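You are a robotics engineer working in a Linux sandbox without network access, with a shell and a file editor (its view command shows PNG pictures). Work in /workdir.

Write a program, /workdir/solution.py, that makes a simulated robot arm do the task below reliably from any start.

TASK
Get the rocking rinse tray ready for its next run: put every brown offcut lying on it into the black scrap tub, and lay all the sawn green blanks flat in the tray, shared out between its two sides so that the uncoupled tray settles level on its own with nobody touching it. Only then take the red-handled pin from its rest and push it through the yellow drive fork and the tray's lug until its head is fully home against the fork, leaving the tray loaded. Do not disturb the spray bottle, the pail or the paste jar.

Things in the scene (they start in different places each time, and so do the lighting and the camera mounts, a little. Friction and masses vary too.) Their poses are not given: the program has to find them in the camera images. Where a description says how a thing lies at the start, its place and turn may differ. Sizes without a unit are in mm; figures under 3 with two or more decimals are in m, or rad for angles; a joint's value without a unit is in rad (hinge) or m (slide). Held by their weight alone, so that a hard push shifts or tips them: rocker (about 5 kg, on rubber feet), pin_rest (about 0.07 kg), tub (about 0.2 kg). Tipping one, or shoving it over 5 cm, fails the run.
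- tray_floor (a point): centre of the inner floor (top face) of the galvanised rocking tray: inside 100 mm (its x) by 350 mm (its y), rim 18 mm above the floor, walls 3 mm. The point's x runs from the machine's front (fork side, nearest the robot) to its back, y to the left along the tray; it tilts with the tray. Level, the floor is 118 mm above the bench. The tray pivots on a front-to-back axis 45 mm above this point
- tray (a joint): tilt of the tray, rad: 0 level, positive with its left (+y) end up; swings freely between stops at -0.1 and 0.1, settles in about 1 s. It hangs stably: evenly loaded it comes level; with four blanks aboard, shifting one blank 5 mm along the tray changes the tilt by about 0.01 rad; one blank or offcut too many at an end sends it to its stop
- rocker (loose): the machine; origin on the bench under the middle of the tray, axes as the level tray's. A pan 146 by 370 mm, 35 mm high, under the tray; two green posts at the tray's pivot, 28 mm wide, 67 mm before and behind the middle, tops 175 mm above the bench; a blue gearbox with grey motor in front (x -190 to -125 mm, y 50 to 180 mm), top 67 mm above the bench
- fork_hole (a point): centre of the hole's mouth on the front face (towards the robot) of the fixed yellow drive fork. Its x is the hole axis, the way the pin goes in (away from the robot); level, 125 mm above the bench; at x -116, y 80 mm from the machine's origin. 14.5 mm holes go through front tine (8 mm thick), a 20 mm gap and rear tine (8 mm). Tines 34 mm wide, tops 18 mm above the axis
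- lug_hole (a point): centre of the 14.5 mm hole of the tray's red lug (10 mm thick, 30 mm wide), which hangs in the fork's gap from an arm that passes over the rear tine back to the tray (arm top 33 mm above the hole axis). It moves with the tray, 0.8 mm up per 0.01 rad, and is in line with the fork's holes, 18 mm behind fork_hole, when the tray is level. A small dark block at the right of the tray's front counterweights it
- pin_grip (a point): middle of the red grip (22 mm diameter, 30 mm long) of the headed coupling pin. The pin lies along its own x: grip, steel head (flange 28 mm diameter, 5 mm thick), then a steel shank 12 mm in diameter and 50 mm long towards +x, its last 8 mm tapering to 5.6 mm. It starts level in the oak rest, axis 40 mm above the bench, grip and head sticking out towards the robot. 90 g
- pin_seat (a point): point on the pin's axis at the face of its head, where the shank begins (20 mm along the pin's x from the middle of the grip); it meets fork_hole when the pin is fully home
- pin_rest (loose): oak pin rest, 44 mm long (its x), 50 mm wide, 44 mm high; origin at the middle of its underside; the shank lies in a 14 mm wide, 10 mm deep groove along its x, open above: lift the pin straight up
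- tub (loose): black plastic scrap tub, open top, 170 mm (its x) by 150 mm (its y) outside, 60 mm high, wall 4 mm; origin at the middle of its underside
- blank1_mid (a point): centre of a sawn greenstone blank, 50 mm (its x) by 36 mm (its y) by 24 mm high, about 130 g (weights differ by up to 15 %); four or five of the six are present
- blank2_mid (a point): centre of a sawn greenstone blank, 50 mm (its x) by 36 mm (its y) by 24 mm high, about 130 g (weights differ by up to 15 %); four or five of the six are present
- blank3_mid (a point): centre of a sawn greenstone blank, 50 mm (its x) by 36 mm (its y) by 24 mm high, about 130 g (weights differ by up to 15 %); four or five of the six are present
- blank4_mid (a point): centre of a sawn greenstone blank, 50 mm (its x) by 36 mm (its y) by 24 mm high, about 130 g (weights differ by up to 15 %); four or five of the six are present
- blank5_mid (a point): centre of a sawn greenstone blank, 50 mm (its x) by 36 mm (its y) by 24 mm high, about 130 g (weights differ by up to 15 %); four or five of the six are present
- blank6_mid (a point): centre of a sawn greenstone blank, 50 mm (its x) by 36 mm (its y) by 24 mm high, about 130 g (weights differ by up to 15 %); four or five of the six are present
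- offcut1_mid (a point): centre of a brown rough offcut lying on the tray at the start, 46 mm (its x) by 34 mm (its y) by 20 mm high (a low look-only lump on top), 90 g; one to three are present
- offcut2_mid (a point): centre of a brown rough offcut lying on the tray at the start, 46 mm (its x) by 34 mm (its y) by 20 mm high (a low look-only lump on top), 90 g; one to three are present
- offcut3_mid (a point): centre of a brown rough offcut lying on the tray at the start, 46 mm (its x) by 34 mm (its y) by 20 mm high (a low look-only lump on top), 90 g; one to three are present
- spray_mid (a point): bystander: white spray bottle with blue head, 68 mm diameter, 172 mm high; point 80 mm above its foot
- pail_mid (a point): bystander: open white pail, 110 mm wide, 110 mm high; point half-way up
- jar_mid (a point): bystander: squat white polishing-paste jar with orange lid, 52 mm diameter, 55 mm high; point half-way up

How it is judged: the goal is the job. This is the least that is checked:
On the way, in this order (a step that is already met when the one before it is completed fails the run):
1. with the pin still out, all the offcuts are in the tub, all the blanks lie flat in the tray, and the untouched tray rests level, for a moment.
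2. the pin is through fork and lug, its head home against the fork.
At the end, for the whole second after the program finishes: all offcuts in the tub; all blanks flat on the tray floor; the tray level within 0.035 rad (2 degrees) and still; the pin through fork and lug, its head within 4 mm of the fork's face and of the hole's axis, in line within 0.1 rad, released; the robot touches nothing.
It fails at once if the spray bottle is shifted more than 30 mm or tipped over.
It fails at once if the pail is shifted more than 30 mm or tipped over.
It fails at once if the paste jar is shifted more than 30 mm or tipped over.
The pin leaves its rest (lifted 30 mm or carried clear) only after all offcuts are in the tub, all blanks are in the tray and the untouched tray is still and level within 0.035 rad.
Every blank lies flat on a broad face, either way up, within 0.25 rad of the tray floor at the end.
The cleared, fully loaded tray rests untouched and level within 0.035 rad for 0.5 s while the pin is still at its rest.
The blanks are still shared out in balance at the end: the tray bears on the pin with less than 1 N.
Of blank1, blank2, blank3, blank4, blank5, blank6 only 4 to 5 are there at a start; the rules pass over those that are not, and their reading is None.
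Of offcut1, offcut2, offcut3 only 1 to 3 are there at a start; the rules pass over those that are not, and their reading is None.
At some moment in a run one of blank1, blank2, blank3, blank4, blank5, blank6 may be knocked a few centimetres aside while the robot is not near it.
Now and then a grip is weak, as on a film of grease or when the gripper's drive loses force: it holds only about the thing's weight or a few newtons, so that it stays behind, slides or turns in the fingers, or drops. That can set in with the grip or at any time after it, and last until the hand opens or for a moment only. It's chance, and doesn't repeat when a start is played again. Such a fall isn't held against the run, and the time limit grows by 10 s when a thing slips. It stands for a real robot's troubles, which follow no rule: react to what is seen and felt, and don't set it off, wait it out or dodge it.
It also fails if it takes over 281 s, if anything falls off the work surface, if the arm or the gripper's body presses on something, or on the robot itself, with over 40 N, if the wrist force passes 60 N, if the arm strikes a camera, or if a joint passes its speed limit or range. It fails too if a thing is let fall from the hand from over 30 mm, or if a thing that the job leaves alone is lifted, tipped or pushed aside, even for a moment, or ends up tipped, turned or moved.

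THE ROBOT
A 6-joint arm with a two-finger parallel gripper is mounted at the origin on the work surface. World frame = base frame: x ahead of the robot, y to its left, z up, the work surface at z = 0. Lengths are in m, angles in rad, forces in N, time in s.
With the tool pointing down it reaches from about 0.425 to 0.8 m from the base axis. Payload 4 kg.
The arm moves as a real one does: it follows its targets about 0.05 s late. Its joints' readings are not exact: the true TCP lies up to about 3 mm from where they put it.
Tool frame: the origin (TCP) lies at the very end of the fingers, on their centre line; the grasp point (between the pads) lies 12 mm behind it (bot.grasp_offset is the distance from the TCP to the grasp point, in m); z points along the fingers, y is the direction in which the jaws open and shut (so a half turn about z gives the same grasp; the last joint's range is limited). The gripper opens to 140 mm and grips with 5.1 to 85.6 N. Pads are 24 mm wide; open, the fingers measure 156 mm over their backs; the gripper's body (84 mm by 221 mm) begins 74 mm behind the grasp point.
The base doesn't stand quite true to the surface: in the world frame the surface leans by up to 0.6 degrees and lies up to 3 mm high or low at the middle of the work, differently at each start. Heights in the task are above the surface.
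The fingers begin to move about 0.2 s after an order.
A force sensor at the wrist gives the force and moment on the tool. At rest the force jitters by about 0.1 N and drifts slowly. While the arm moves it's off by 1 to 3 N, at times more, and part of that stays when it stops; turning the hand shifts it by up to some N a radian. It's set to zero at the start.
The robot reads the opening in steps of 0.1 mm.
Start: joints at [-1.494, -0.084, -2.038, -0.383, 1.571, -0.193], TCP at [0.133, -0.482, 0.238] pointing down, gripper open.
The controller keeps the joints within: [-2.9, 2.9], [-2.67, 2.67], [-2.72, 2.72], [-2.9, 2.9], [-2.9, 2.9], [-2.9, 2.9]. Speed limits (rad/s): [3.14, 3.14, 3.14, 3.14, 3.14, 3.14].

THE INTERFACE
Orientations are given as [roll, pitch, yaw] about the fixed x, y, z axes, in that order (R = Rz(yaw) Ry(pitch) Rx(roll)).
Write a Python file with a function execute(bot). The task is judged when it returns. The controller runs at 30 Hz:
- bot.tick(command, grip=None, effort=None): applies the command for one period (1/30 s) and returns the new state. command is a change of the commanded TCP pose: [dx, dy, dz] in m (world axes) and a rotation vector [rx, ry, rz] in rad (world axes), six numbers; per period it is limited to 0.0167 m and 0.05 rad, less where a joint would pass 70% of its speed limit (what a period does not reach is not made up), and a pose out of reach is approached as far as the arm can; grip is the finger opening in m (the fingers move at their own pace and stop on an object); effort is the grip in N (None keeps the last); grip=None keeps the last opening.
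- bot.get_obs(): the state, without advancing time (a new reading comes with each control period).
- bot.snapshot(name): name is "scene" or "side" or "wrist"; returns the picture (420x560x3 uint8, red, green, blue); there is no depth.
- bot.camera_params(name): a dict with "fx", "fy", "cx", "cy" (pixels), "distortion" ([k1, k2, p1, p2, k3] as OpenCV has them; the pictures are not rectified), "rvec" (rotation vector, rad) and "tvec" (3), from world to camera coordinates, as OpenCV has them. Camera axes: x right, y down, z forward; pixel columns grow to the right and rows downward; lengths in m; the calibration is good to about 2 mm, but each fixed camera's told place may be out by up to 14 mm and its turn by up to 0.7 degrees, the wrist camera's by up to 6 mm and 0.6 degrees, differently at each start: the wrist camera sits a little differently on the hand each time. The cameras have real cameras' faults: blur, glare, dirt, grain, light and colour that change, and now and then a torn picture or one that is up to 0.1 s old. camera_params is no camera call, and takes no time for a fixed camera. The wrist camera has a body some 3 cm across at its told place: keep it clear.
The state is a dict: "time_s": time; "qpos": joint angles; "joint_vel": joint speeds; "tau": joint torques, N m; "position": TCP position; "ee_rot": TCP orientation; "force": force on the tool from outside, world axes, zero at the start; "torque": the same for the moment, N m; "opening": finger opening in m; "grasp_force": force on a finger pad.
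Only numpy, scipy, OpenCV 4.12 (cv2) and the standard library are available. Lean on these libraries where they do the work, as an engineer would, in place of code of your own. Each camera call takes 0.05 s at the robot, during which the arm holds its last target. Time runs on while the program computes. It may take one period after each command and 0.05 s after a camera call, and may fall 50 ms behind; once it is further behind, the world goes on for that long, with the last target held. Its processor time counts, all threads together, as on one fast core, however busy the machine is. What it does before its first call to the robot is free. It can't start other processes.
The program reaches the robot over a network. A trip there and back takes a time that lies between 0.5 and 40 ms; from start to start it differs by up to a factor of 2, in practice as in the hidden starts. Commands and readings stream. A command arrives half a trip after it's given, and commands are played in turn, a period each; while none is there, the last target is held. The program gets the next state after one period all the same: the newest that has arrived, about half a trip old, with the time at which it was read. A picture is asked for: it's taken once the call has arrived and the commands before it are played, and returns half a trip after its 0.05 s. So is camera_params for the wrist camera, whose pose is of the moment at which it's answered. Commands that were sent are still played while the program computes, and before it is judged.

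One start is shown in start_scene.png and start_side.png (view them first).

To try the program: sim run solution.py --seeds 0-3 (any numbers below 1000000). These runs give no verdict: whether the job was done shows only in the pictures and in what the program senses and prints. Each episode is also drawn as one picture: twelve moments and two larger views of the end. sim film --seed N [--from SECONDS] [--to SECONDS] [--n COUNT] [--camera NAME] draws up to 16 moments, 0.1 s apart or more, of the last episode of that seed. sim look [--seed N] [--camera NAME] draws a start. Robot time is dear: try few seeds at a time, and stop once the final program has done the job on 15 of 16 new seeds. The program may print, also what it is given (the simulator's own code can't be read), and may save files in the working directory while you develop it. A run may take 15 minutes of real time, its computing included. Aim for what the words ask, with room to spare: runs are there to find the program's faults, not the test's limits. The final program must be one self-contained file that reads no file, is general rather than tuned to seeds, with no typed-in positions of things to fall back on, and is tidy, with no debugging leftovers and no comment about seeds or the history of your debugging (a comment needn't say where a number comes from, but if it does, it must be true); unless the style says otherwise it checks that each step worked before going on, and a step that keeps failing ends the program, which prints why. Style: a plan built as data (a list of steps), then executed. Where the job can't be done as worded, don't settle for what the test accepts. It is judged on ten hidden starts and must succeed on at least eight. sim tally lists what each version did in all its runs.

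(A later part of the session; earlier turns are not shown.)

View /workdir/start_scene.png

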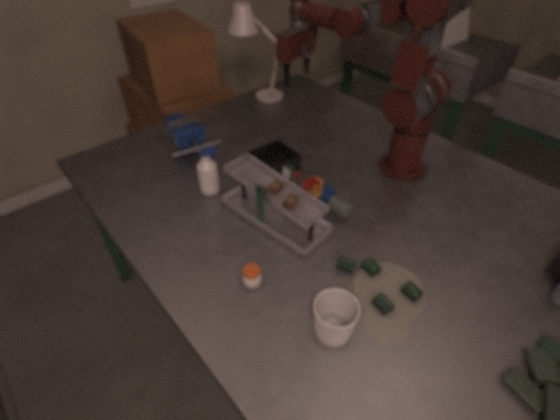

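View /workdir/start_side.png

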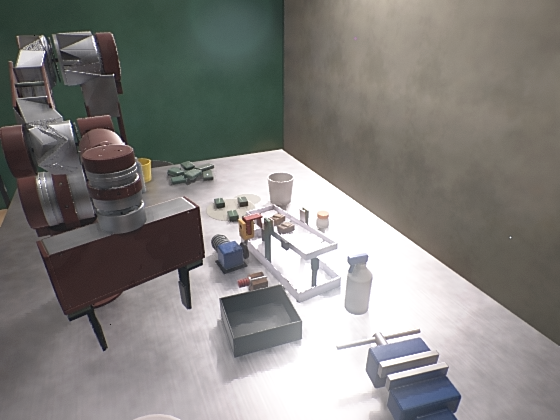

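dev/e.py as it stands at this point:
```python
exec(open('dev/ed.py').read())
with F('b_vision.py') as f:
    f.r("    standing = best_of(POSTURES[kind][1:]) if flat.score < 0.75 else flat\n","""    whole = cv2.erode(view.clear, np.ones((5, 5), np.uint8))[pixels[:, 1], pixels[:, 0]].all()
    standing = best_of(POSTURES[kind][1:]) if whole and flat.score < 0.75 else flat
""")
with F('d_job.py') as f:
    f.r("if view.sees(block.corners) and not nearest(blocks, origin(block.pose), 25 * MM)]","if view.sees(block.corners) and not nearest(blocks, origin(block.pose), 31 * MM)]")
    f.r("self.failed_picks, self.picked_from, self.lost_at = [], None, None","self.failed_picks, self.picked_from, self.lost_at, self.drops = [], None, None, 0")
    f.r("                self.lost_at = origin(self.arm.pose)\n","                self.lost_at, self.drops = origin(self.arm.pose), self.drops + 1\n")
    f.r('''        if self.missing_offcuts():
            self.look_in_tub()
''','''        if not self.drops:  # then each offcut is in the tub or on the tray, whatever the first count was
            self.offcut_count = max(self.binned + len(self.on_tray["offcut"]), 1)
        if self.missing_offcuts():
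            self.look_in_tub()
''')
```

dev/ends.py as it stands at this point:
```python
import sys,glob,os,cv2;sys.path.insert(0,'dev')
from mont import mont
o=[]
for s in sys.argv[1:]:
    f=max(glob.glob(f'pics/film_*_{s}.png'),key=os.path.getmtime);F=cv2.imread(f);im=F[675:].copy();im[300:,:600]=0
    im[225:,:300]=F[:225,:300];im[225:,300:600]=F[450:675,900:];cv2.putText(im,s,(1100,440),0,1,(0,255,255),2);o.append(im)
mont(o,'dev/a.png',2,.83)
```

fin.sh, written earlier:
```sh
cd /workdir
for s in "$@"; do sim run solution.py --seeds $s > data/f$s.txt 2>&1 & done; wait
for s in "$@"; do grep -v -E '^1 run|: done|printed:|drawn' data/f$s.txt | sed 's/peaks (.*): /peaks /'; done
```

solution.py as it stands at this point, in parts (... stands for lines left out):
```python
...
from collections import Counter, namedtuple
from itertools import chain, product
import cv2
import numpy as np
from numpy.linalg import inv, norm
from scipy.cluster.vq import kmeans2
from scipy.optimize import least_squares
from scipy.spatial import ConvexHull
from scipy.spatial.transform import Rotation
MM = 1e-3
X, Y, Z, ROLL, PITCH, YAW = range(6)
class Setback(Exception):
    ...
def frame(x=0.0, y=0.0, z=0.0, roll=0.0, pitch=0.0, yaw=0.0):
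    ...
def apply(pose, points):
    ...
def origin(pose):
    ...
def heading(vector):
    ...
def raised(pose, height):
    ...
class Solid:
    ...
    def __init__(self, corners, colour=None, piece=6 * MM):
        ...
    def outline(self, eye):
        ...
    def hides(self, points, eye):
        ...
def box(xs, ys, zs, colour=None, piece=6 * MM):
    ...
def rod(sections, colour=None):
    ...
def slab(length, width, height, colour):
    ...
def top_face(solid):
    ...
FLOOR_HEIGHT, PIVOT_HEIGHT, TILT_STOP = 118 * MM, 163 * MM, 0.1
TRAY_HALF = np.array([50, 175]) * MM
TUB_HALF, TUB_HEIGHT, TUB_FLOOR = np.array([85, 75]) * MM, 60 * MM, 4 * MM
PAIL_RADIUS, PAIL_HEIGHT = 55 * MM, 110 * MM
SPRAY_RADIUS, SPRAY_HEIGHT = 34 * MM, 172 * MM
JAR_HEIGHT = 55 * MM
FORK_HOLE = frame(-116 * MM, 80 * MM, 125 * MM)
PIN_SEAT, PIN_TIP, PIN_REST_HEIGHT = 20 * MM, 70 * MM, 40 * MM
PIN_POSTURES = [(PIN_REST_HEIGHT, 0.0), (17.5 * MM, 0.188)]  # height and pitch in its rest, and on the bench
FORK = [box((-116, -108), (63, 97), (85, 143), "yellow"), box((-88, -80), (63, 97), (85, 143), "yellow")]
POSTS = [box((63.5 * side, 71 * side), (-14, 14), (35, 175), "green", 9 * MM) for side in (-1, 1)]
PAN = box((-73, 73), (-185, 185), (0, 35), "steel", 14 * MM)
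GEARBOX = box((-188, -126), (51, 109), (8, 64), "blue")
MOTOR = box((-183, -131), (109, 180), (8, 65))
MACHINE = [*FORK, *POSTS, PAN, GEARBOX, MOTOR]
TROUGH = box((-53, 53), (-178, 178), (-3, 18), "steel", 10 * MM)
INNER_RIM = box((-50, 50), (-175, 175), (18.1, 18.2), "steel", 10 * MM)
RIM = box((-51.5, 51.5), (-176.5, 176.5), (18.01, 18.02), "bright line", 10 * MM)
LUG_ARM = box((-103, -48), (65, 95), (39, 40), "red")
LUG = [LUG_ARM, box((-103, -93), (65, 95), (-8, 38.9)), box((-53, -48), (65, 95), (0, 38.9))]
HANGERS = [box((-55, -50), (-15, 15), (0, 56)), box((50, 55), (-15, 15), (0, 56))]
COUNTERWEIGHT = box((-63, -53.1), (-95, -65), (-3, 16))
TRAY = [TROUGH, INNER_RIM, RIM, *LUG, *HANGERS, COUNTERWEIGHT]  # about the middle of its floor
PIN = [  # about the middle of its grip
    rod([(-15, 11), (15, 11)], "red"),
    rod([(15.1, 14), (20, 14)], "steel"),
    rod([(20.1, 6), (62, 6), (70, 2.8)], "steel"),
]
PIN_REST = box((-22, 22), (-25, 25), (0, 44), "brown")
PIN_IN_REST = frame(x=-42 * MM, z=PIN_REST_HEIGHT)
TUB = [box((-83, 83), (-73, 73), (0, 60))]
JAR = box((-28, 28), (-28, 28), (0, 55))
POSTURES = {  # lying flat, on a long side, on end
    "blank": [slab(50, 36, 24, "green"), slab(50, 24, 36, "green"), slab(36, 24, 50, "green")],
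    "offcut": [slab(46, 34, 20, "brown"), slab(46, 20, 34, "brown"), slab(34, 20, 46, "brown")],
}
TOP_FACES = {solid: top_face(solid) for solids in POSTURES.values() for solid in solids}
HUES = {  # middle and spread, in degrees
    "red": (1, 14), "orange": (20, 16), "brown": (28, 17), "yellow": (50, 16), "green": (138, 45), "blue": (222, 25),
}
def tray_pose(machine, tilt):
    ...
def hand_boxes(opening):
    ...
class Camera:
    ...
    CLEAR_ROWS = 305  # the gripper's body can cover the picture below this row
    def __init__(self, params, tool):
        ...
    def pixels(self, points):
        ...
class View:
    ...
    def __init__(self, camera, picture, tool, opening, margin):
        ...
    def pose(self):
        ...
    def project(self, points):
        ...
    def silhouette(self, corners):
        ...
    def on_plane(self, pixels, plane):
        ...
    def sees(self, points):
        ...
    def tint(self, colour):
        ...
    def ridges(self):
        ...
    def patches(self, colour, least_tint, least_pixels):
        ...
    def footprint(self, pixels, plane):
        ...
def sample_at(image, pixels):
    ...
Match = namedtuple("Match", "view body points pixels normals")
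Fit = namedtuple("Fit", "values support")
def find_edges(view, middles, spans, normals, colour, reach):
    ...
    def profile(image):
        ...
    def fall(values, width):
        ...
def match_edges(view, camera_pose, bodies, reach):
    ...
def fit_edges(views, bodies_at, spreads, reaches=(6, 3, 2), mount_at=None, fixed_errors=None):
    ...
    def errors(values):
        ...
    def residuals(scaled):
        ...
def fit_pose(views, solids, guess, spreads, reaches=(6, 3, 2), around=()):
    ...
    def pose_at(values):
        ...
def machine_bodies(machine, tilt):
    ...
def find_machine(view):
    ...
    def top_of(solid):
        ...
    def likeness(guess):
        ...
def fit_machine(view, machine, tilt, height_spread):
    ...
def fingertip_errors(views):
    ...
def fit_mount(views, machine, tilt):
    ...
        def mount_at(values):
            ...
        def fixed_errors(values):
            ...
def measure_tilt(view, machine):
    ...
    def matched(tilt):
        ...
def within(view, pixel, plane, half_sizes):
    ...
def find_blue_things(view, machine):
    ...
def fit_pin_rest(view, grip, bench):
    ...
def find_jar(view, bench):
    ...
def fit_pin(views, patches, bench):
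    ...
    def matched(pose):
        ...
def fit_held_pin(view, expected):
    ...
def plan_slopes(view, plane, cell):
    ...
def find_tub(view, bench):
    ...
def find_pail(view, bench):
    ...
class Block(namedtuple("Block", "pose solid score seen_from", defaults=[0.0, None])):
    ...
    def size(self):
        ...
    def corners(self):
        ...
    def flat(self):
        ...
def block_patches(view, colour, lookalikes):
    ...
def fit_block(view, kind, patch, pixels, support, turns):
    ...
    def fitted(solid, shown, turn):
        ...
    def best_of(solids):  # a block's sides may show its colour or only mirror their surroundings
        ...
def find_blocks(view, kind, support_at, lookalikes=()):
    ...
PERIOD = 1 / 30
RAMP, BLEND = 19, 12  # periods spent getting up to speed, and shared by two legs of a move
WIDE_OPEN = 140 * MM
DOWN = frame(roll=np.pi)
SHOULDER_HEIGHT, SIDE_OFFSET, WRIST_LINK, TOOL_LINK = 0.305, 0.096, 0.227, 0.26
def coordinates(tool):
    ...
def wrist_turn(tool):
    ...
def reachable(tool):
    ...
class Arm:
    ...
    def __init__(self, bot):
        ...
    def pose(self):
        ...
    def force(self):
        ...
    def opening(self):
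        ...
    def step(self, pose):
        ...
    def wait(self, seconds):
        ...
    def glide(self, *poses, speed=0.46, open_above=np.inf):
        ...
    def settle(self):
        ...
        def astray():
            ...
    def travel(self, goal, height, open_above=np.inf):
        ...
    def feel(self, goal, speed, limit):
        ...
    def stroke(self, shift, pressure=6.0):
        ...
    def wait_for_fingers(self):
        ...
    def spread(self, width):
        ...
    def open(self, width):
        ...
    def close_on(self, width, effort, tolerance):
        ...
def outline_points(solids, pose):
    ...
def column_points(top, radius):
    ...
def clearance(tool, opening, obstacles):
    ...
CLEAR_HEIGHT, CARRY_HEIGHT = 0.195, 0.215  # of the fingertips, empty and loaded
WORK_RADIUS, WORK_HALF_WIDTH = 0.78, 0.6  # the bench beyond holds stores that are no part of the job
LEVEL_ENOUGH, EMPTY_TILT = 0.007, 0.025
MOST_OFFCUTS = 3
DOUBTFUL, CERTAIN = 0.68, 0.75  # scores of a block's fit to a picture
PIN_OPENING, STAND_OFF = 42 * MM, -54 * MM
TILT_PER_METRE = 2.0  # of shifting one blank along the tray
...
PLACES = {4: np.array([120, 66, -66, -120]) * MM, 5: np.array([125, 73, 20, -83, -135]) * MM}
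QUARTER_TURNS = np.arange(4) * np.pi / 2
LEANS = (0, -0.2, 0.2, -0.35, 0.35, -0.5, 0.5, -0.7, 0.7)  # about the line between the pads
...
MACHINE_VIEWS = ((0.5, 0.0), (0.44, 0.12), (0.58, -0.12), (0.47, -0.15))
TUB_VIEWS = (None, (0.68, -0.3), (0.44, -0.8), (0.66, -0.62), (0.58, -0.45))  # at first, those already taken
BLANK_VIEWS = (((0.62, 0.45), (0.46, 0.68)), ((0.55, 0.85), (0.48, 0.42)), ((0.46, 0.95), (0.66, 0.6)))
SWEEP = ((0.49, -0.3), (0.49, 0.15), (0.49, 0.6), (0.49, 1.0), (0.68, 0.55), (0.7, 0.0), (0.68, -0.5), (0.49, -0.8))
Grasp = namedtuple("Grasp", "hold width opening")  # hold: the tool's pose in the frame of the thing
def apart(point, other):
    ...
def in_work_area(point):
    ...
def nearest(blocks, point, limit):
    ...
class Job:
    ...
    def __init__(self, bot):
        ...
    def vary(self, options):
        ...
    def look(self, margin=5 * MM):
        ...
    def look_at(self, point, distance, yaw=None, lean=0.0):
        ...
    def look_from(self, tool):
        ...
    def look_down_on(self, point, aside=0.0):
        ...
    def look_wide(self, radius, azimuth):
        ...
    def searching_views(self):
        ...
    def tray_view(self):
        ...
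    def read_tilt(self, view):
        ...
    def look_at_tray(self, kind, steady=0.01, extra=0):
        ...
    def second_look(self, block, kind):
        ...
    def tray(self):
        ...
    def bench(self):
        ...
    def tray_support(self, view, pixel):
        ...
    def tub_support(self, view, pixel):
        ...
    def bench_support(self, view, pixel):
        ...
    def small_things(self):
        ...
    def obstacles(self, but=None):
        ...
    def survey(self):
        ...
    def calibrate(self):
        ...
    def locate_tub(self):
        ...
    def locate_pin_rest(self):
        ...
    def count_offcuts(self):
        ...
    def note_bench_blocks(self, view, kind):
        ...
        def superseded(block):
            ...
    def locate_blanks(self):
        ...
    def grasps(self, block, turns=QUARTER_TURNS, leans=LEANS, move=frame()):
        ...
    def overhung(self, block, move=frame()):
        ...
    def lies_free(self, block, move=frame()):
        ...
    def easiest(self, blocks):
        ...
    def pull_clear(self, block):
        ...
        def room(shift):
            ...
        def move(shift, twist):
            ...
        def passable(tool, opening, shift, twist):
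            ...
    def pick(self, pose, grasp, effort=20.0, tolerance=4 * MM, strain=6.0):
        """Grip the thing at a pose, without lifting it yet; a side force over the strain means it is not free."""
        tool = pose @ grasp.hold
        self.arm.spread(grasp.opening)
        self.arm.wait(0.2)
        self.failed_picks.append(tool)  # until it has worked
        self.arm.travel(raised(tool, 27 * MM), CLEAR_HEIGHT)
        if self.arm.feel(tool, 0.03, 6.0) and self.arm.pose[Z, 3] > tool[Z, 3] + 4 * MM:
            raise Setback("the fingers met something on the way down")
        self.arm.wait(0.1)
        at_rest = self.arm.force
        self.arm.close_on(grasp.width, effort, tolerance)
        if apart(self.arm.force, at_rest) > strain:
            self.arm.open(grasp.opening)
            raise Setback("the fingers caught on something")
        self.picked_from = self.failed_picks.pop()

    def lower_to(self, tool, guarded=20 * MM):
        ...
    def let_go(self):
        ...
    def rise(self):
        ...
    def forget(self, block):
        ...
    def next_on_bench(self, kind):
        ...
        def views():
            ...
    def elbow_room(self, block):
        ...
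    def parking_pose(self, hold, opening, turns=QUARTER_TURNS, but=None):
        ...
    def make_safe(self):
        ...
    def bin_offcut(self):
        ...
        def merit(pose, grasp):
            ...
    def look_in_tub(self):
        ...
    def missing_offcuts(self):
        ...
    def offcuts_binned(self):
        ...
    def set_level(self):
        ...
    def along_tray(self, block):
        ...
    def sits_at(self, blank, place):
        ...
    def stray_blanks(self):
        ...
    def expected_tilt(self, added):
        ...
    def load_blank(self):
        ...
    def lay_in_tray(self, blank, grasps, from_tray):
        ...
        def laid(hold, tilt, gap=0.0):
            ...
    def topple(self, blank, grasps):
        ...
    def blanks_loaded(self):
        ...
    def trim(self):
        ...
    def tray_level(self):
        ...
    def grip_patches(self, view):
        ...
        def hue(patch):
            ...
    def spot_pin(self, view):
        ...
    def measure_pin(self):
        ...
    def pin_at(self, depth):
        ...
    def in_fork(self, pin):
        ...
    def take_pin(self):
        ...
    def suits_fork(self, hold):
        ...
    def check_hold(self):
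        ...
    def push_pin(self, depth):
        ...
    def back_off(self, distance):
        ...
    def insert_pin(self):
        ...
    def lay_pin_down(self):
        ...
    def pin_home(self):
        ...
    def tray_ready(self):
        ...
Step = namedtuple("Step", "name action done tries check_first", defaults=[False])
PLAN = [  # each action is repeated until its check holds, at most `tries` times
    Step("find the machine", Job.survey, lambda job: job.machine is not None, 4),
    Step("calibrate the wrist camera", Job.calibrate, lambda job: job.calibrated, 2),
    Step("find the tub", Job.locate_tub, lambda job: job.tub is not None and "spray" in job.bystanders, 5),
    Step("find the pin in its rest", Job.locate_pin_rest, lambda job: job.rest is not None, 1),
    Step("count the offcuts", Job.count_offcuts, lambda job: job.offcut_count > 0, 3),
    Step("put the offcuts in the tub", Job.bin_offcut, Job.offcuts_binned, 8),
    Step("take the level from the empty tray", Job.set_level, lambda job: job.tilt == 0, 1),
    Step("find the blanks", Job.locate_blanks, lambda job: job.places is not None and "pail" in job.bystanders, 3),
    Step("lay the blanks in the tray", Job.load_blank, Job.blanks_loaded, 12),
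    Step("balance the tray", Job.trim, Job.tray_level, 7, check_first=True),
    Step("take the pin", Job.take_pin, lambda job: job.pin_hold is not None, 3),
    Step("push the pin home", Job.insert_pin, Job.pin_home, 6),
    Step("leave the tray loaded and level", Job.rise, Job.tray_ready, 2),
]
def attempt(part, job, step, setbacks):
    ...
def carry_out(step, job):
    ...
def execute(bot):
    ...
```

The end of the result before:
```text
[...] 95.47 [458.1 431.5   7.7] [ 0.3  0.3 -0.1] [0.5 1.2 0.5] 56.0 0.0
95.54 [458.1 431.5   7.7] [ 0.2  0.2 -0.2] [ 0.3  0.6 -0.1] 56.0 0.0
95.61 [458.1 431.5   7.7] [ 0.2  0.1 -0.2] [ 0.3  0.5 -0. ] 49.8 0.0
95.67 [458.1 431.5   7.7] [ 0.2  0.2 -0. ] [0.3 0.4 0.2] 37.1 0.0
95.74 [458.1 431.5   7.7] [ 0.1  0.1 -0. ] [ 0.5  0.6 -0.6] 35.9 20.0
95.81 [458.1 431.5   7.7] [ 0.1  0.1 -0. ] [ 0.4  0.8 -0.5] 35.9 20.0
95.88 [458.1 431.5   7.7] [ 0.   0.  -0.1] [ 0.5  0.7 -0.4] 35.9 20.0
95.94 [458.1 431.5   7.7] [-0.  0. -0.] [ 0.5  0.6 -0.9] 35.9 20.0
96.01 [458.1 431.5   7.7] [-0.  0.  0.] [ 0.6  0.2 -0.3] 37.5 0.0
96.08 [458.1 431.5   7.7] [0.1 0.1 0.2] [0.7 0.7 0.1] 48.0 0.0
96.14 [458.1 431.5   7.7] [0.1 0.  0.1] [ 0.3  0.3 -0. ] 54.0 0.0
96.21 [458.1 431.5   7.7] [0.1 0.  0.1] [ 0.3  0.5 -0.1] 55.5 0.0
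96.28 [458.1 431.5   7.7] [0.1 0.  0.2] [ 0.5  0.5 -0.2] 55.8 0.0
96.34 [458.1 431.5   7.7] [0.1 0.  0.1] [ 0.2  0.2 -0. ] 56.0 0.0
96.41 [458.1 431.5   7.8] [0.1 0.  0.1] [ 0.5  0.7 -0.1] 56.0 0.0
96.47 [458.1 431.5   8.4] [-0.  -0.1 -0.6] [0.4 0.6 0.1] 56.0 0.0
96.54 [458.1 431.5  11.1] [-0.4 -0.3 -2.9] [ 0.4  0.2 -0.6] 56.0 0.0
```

```bash
cd /workdir && cat > dev/e.py <<'E'
exec(open('dev/ed.py').read())
with F('d_job.py') as f:
    f.r("        at_rest = self.arm.force\n        self.arm.close_on","        self.arm.wait(0.1)\n        at_rest = self.arm.force\n        self.arm.close_on")
E
python3 dev/e.py; cat src/*.py > solution.py; awk 'length>120' solution.py; python3 - <<'E'
import ast,re
s=open('/workdir/solution.py').read();t=ast.parse(s)
names={n.name for n in ast.walk(t) if isinstance(n,(ast.FunctionDef,ast.ClassDef))}|{n.id for n in ast.walk(t) if isinstance(n,ast.Name) and isinstance(n.ctx,ast.Store)}|{n.attr for n in ast.walk(t) if isinstance(n,ast.Attribute) and isinstance(n.ctx,ast.Store)}
print('unused:',[n for n in names if len(re.findall(r'\b'+n+r'\b',s))<2]);print(re.findall(r'(?i).*(?:seed|debug|pickle| open\().*',s))
E
md5sum solution.py; bash dev/fin.sh 600 601 602 603; python3 dev/ends.py 600 601 602 603; cp dev/a.png dev/b.png; bash dev/fin.sh 604 605 606 607; python3 dev/ends.py 604 605 606 607
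```

View /workdir/dev/b.png

View /workdir/dev/a.png

```text
unused: ['ROLL']
['    def open(self, width):']
3ef438fdc80fb1754a7073843c35dd7d  solution.py
seed 600: ran (194.26 s, 6.45 s of it while the program computed)
  peaks {'wrist_N': 35.55, 'joint_speed': 0.7}
    138.0 s  lay the blanks in the tray: the fingers met something on the way down
    146.8 s  lay the blanks in the tray: the fingers met something on the way down
    155.9 s  lay the blanks in the tray: the fingers met something on the way down
    164.9 s  lay the blanks in the tray: the fingers met something on the way down
    178.3 s  lay the blanks in the tray: the hand bumped into something
    187.8 s  lay the blanks in the tray: the fingers met something on the way down
    Stopped: could not lay the blanks in the tray: the fingers met something on the way down.
seed 601: ran (152.7 s, 5.3 s of it while the program computed)
  peaks {'wrist_N': 11.92, 'joint_speed': 0.61}
    Ready: 3 offcut(s) in the tub, 4 blanks in the tray, tilt -0.004 rad, pin 1.3 mm from home.
seed 602: ran (141.29 s, 4.08 s of it while the program computed)
  peaks {'wrist_N': 12.25, 'joint_speed': 0.61}
    Ready: 1 offcut(s) in the tub, 5 blanks in the tray, tilt -0.001 rad, pin 1.1 mm from home.
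seed 603: ran (158.63 s, 5.23 s of it while the program computed)
  peaks {'wrist_N': 13.63, 'joint_speed': 0.65}
    Ready: 3 offcut(s) in the tub, 5 blanks in the tray, tilt -0.003 rad, pin 1.0 mm from home.
seed 604: ran (50.43 s, 2.26 s of it while the program computed)
  peaks {'wrist_N': 3.31, 'joint_speed': 0.46}
     49.0 s  take the level from the empty tray: the emptied tray does not hang level
    Stopped: could not take the level from the empty tray: the emptied tray does not hang level.
seed 605: ran (137.69 s, 5.11 s of it while the program computed)
  peaks {'wrist_N': 10.29, 'joint_speed': 0.6}
    Ready: 1 offcut(s) in the tub, 5 blanks in the tray, tilt -0.001 rad, pin 0.4 mm from home.
seed 606: ran (145.9 s, 4.67 s of it while the program computed)
  peaks {'wrist_N': 11.36, 'joint_speed': 0.68}
    Ready: 2 offcut(s) in the tub, 4 blanks in the tray, tilt -0.002 rad, pin 0.5 mm from home.
seed 607: ran (145.65 s, 4.94 s of it while the program computed)
  peaks {'wrist_N': 9.57, 'joint_speed': 0.63}
    Ready: 2 offcut(s) in the tub, 5 blanks in the tray, tilt -0.004 rad, pin 1.1 mm from home.
```

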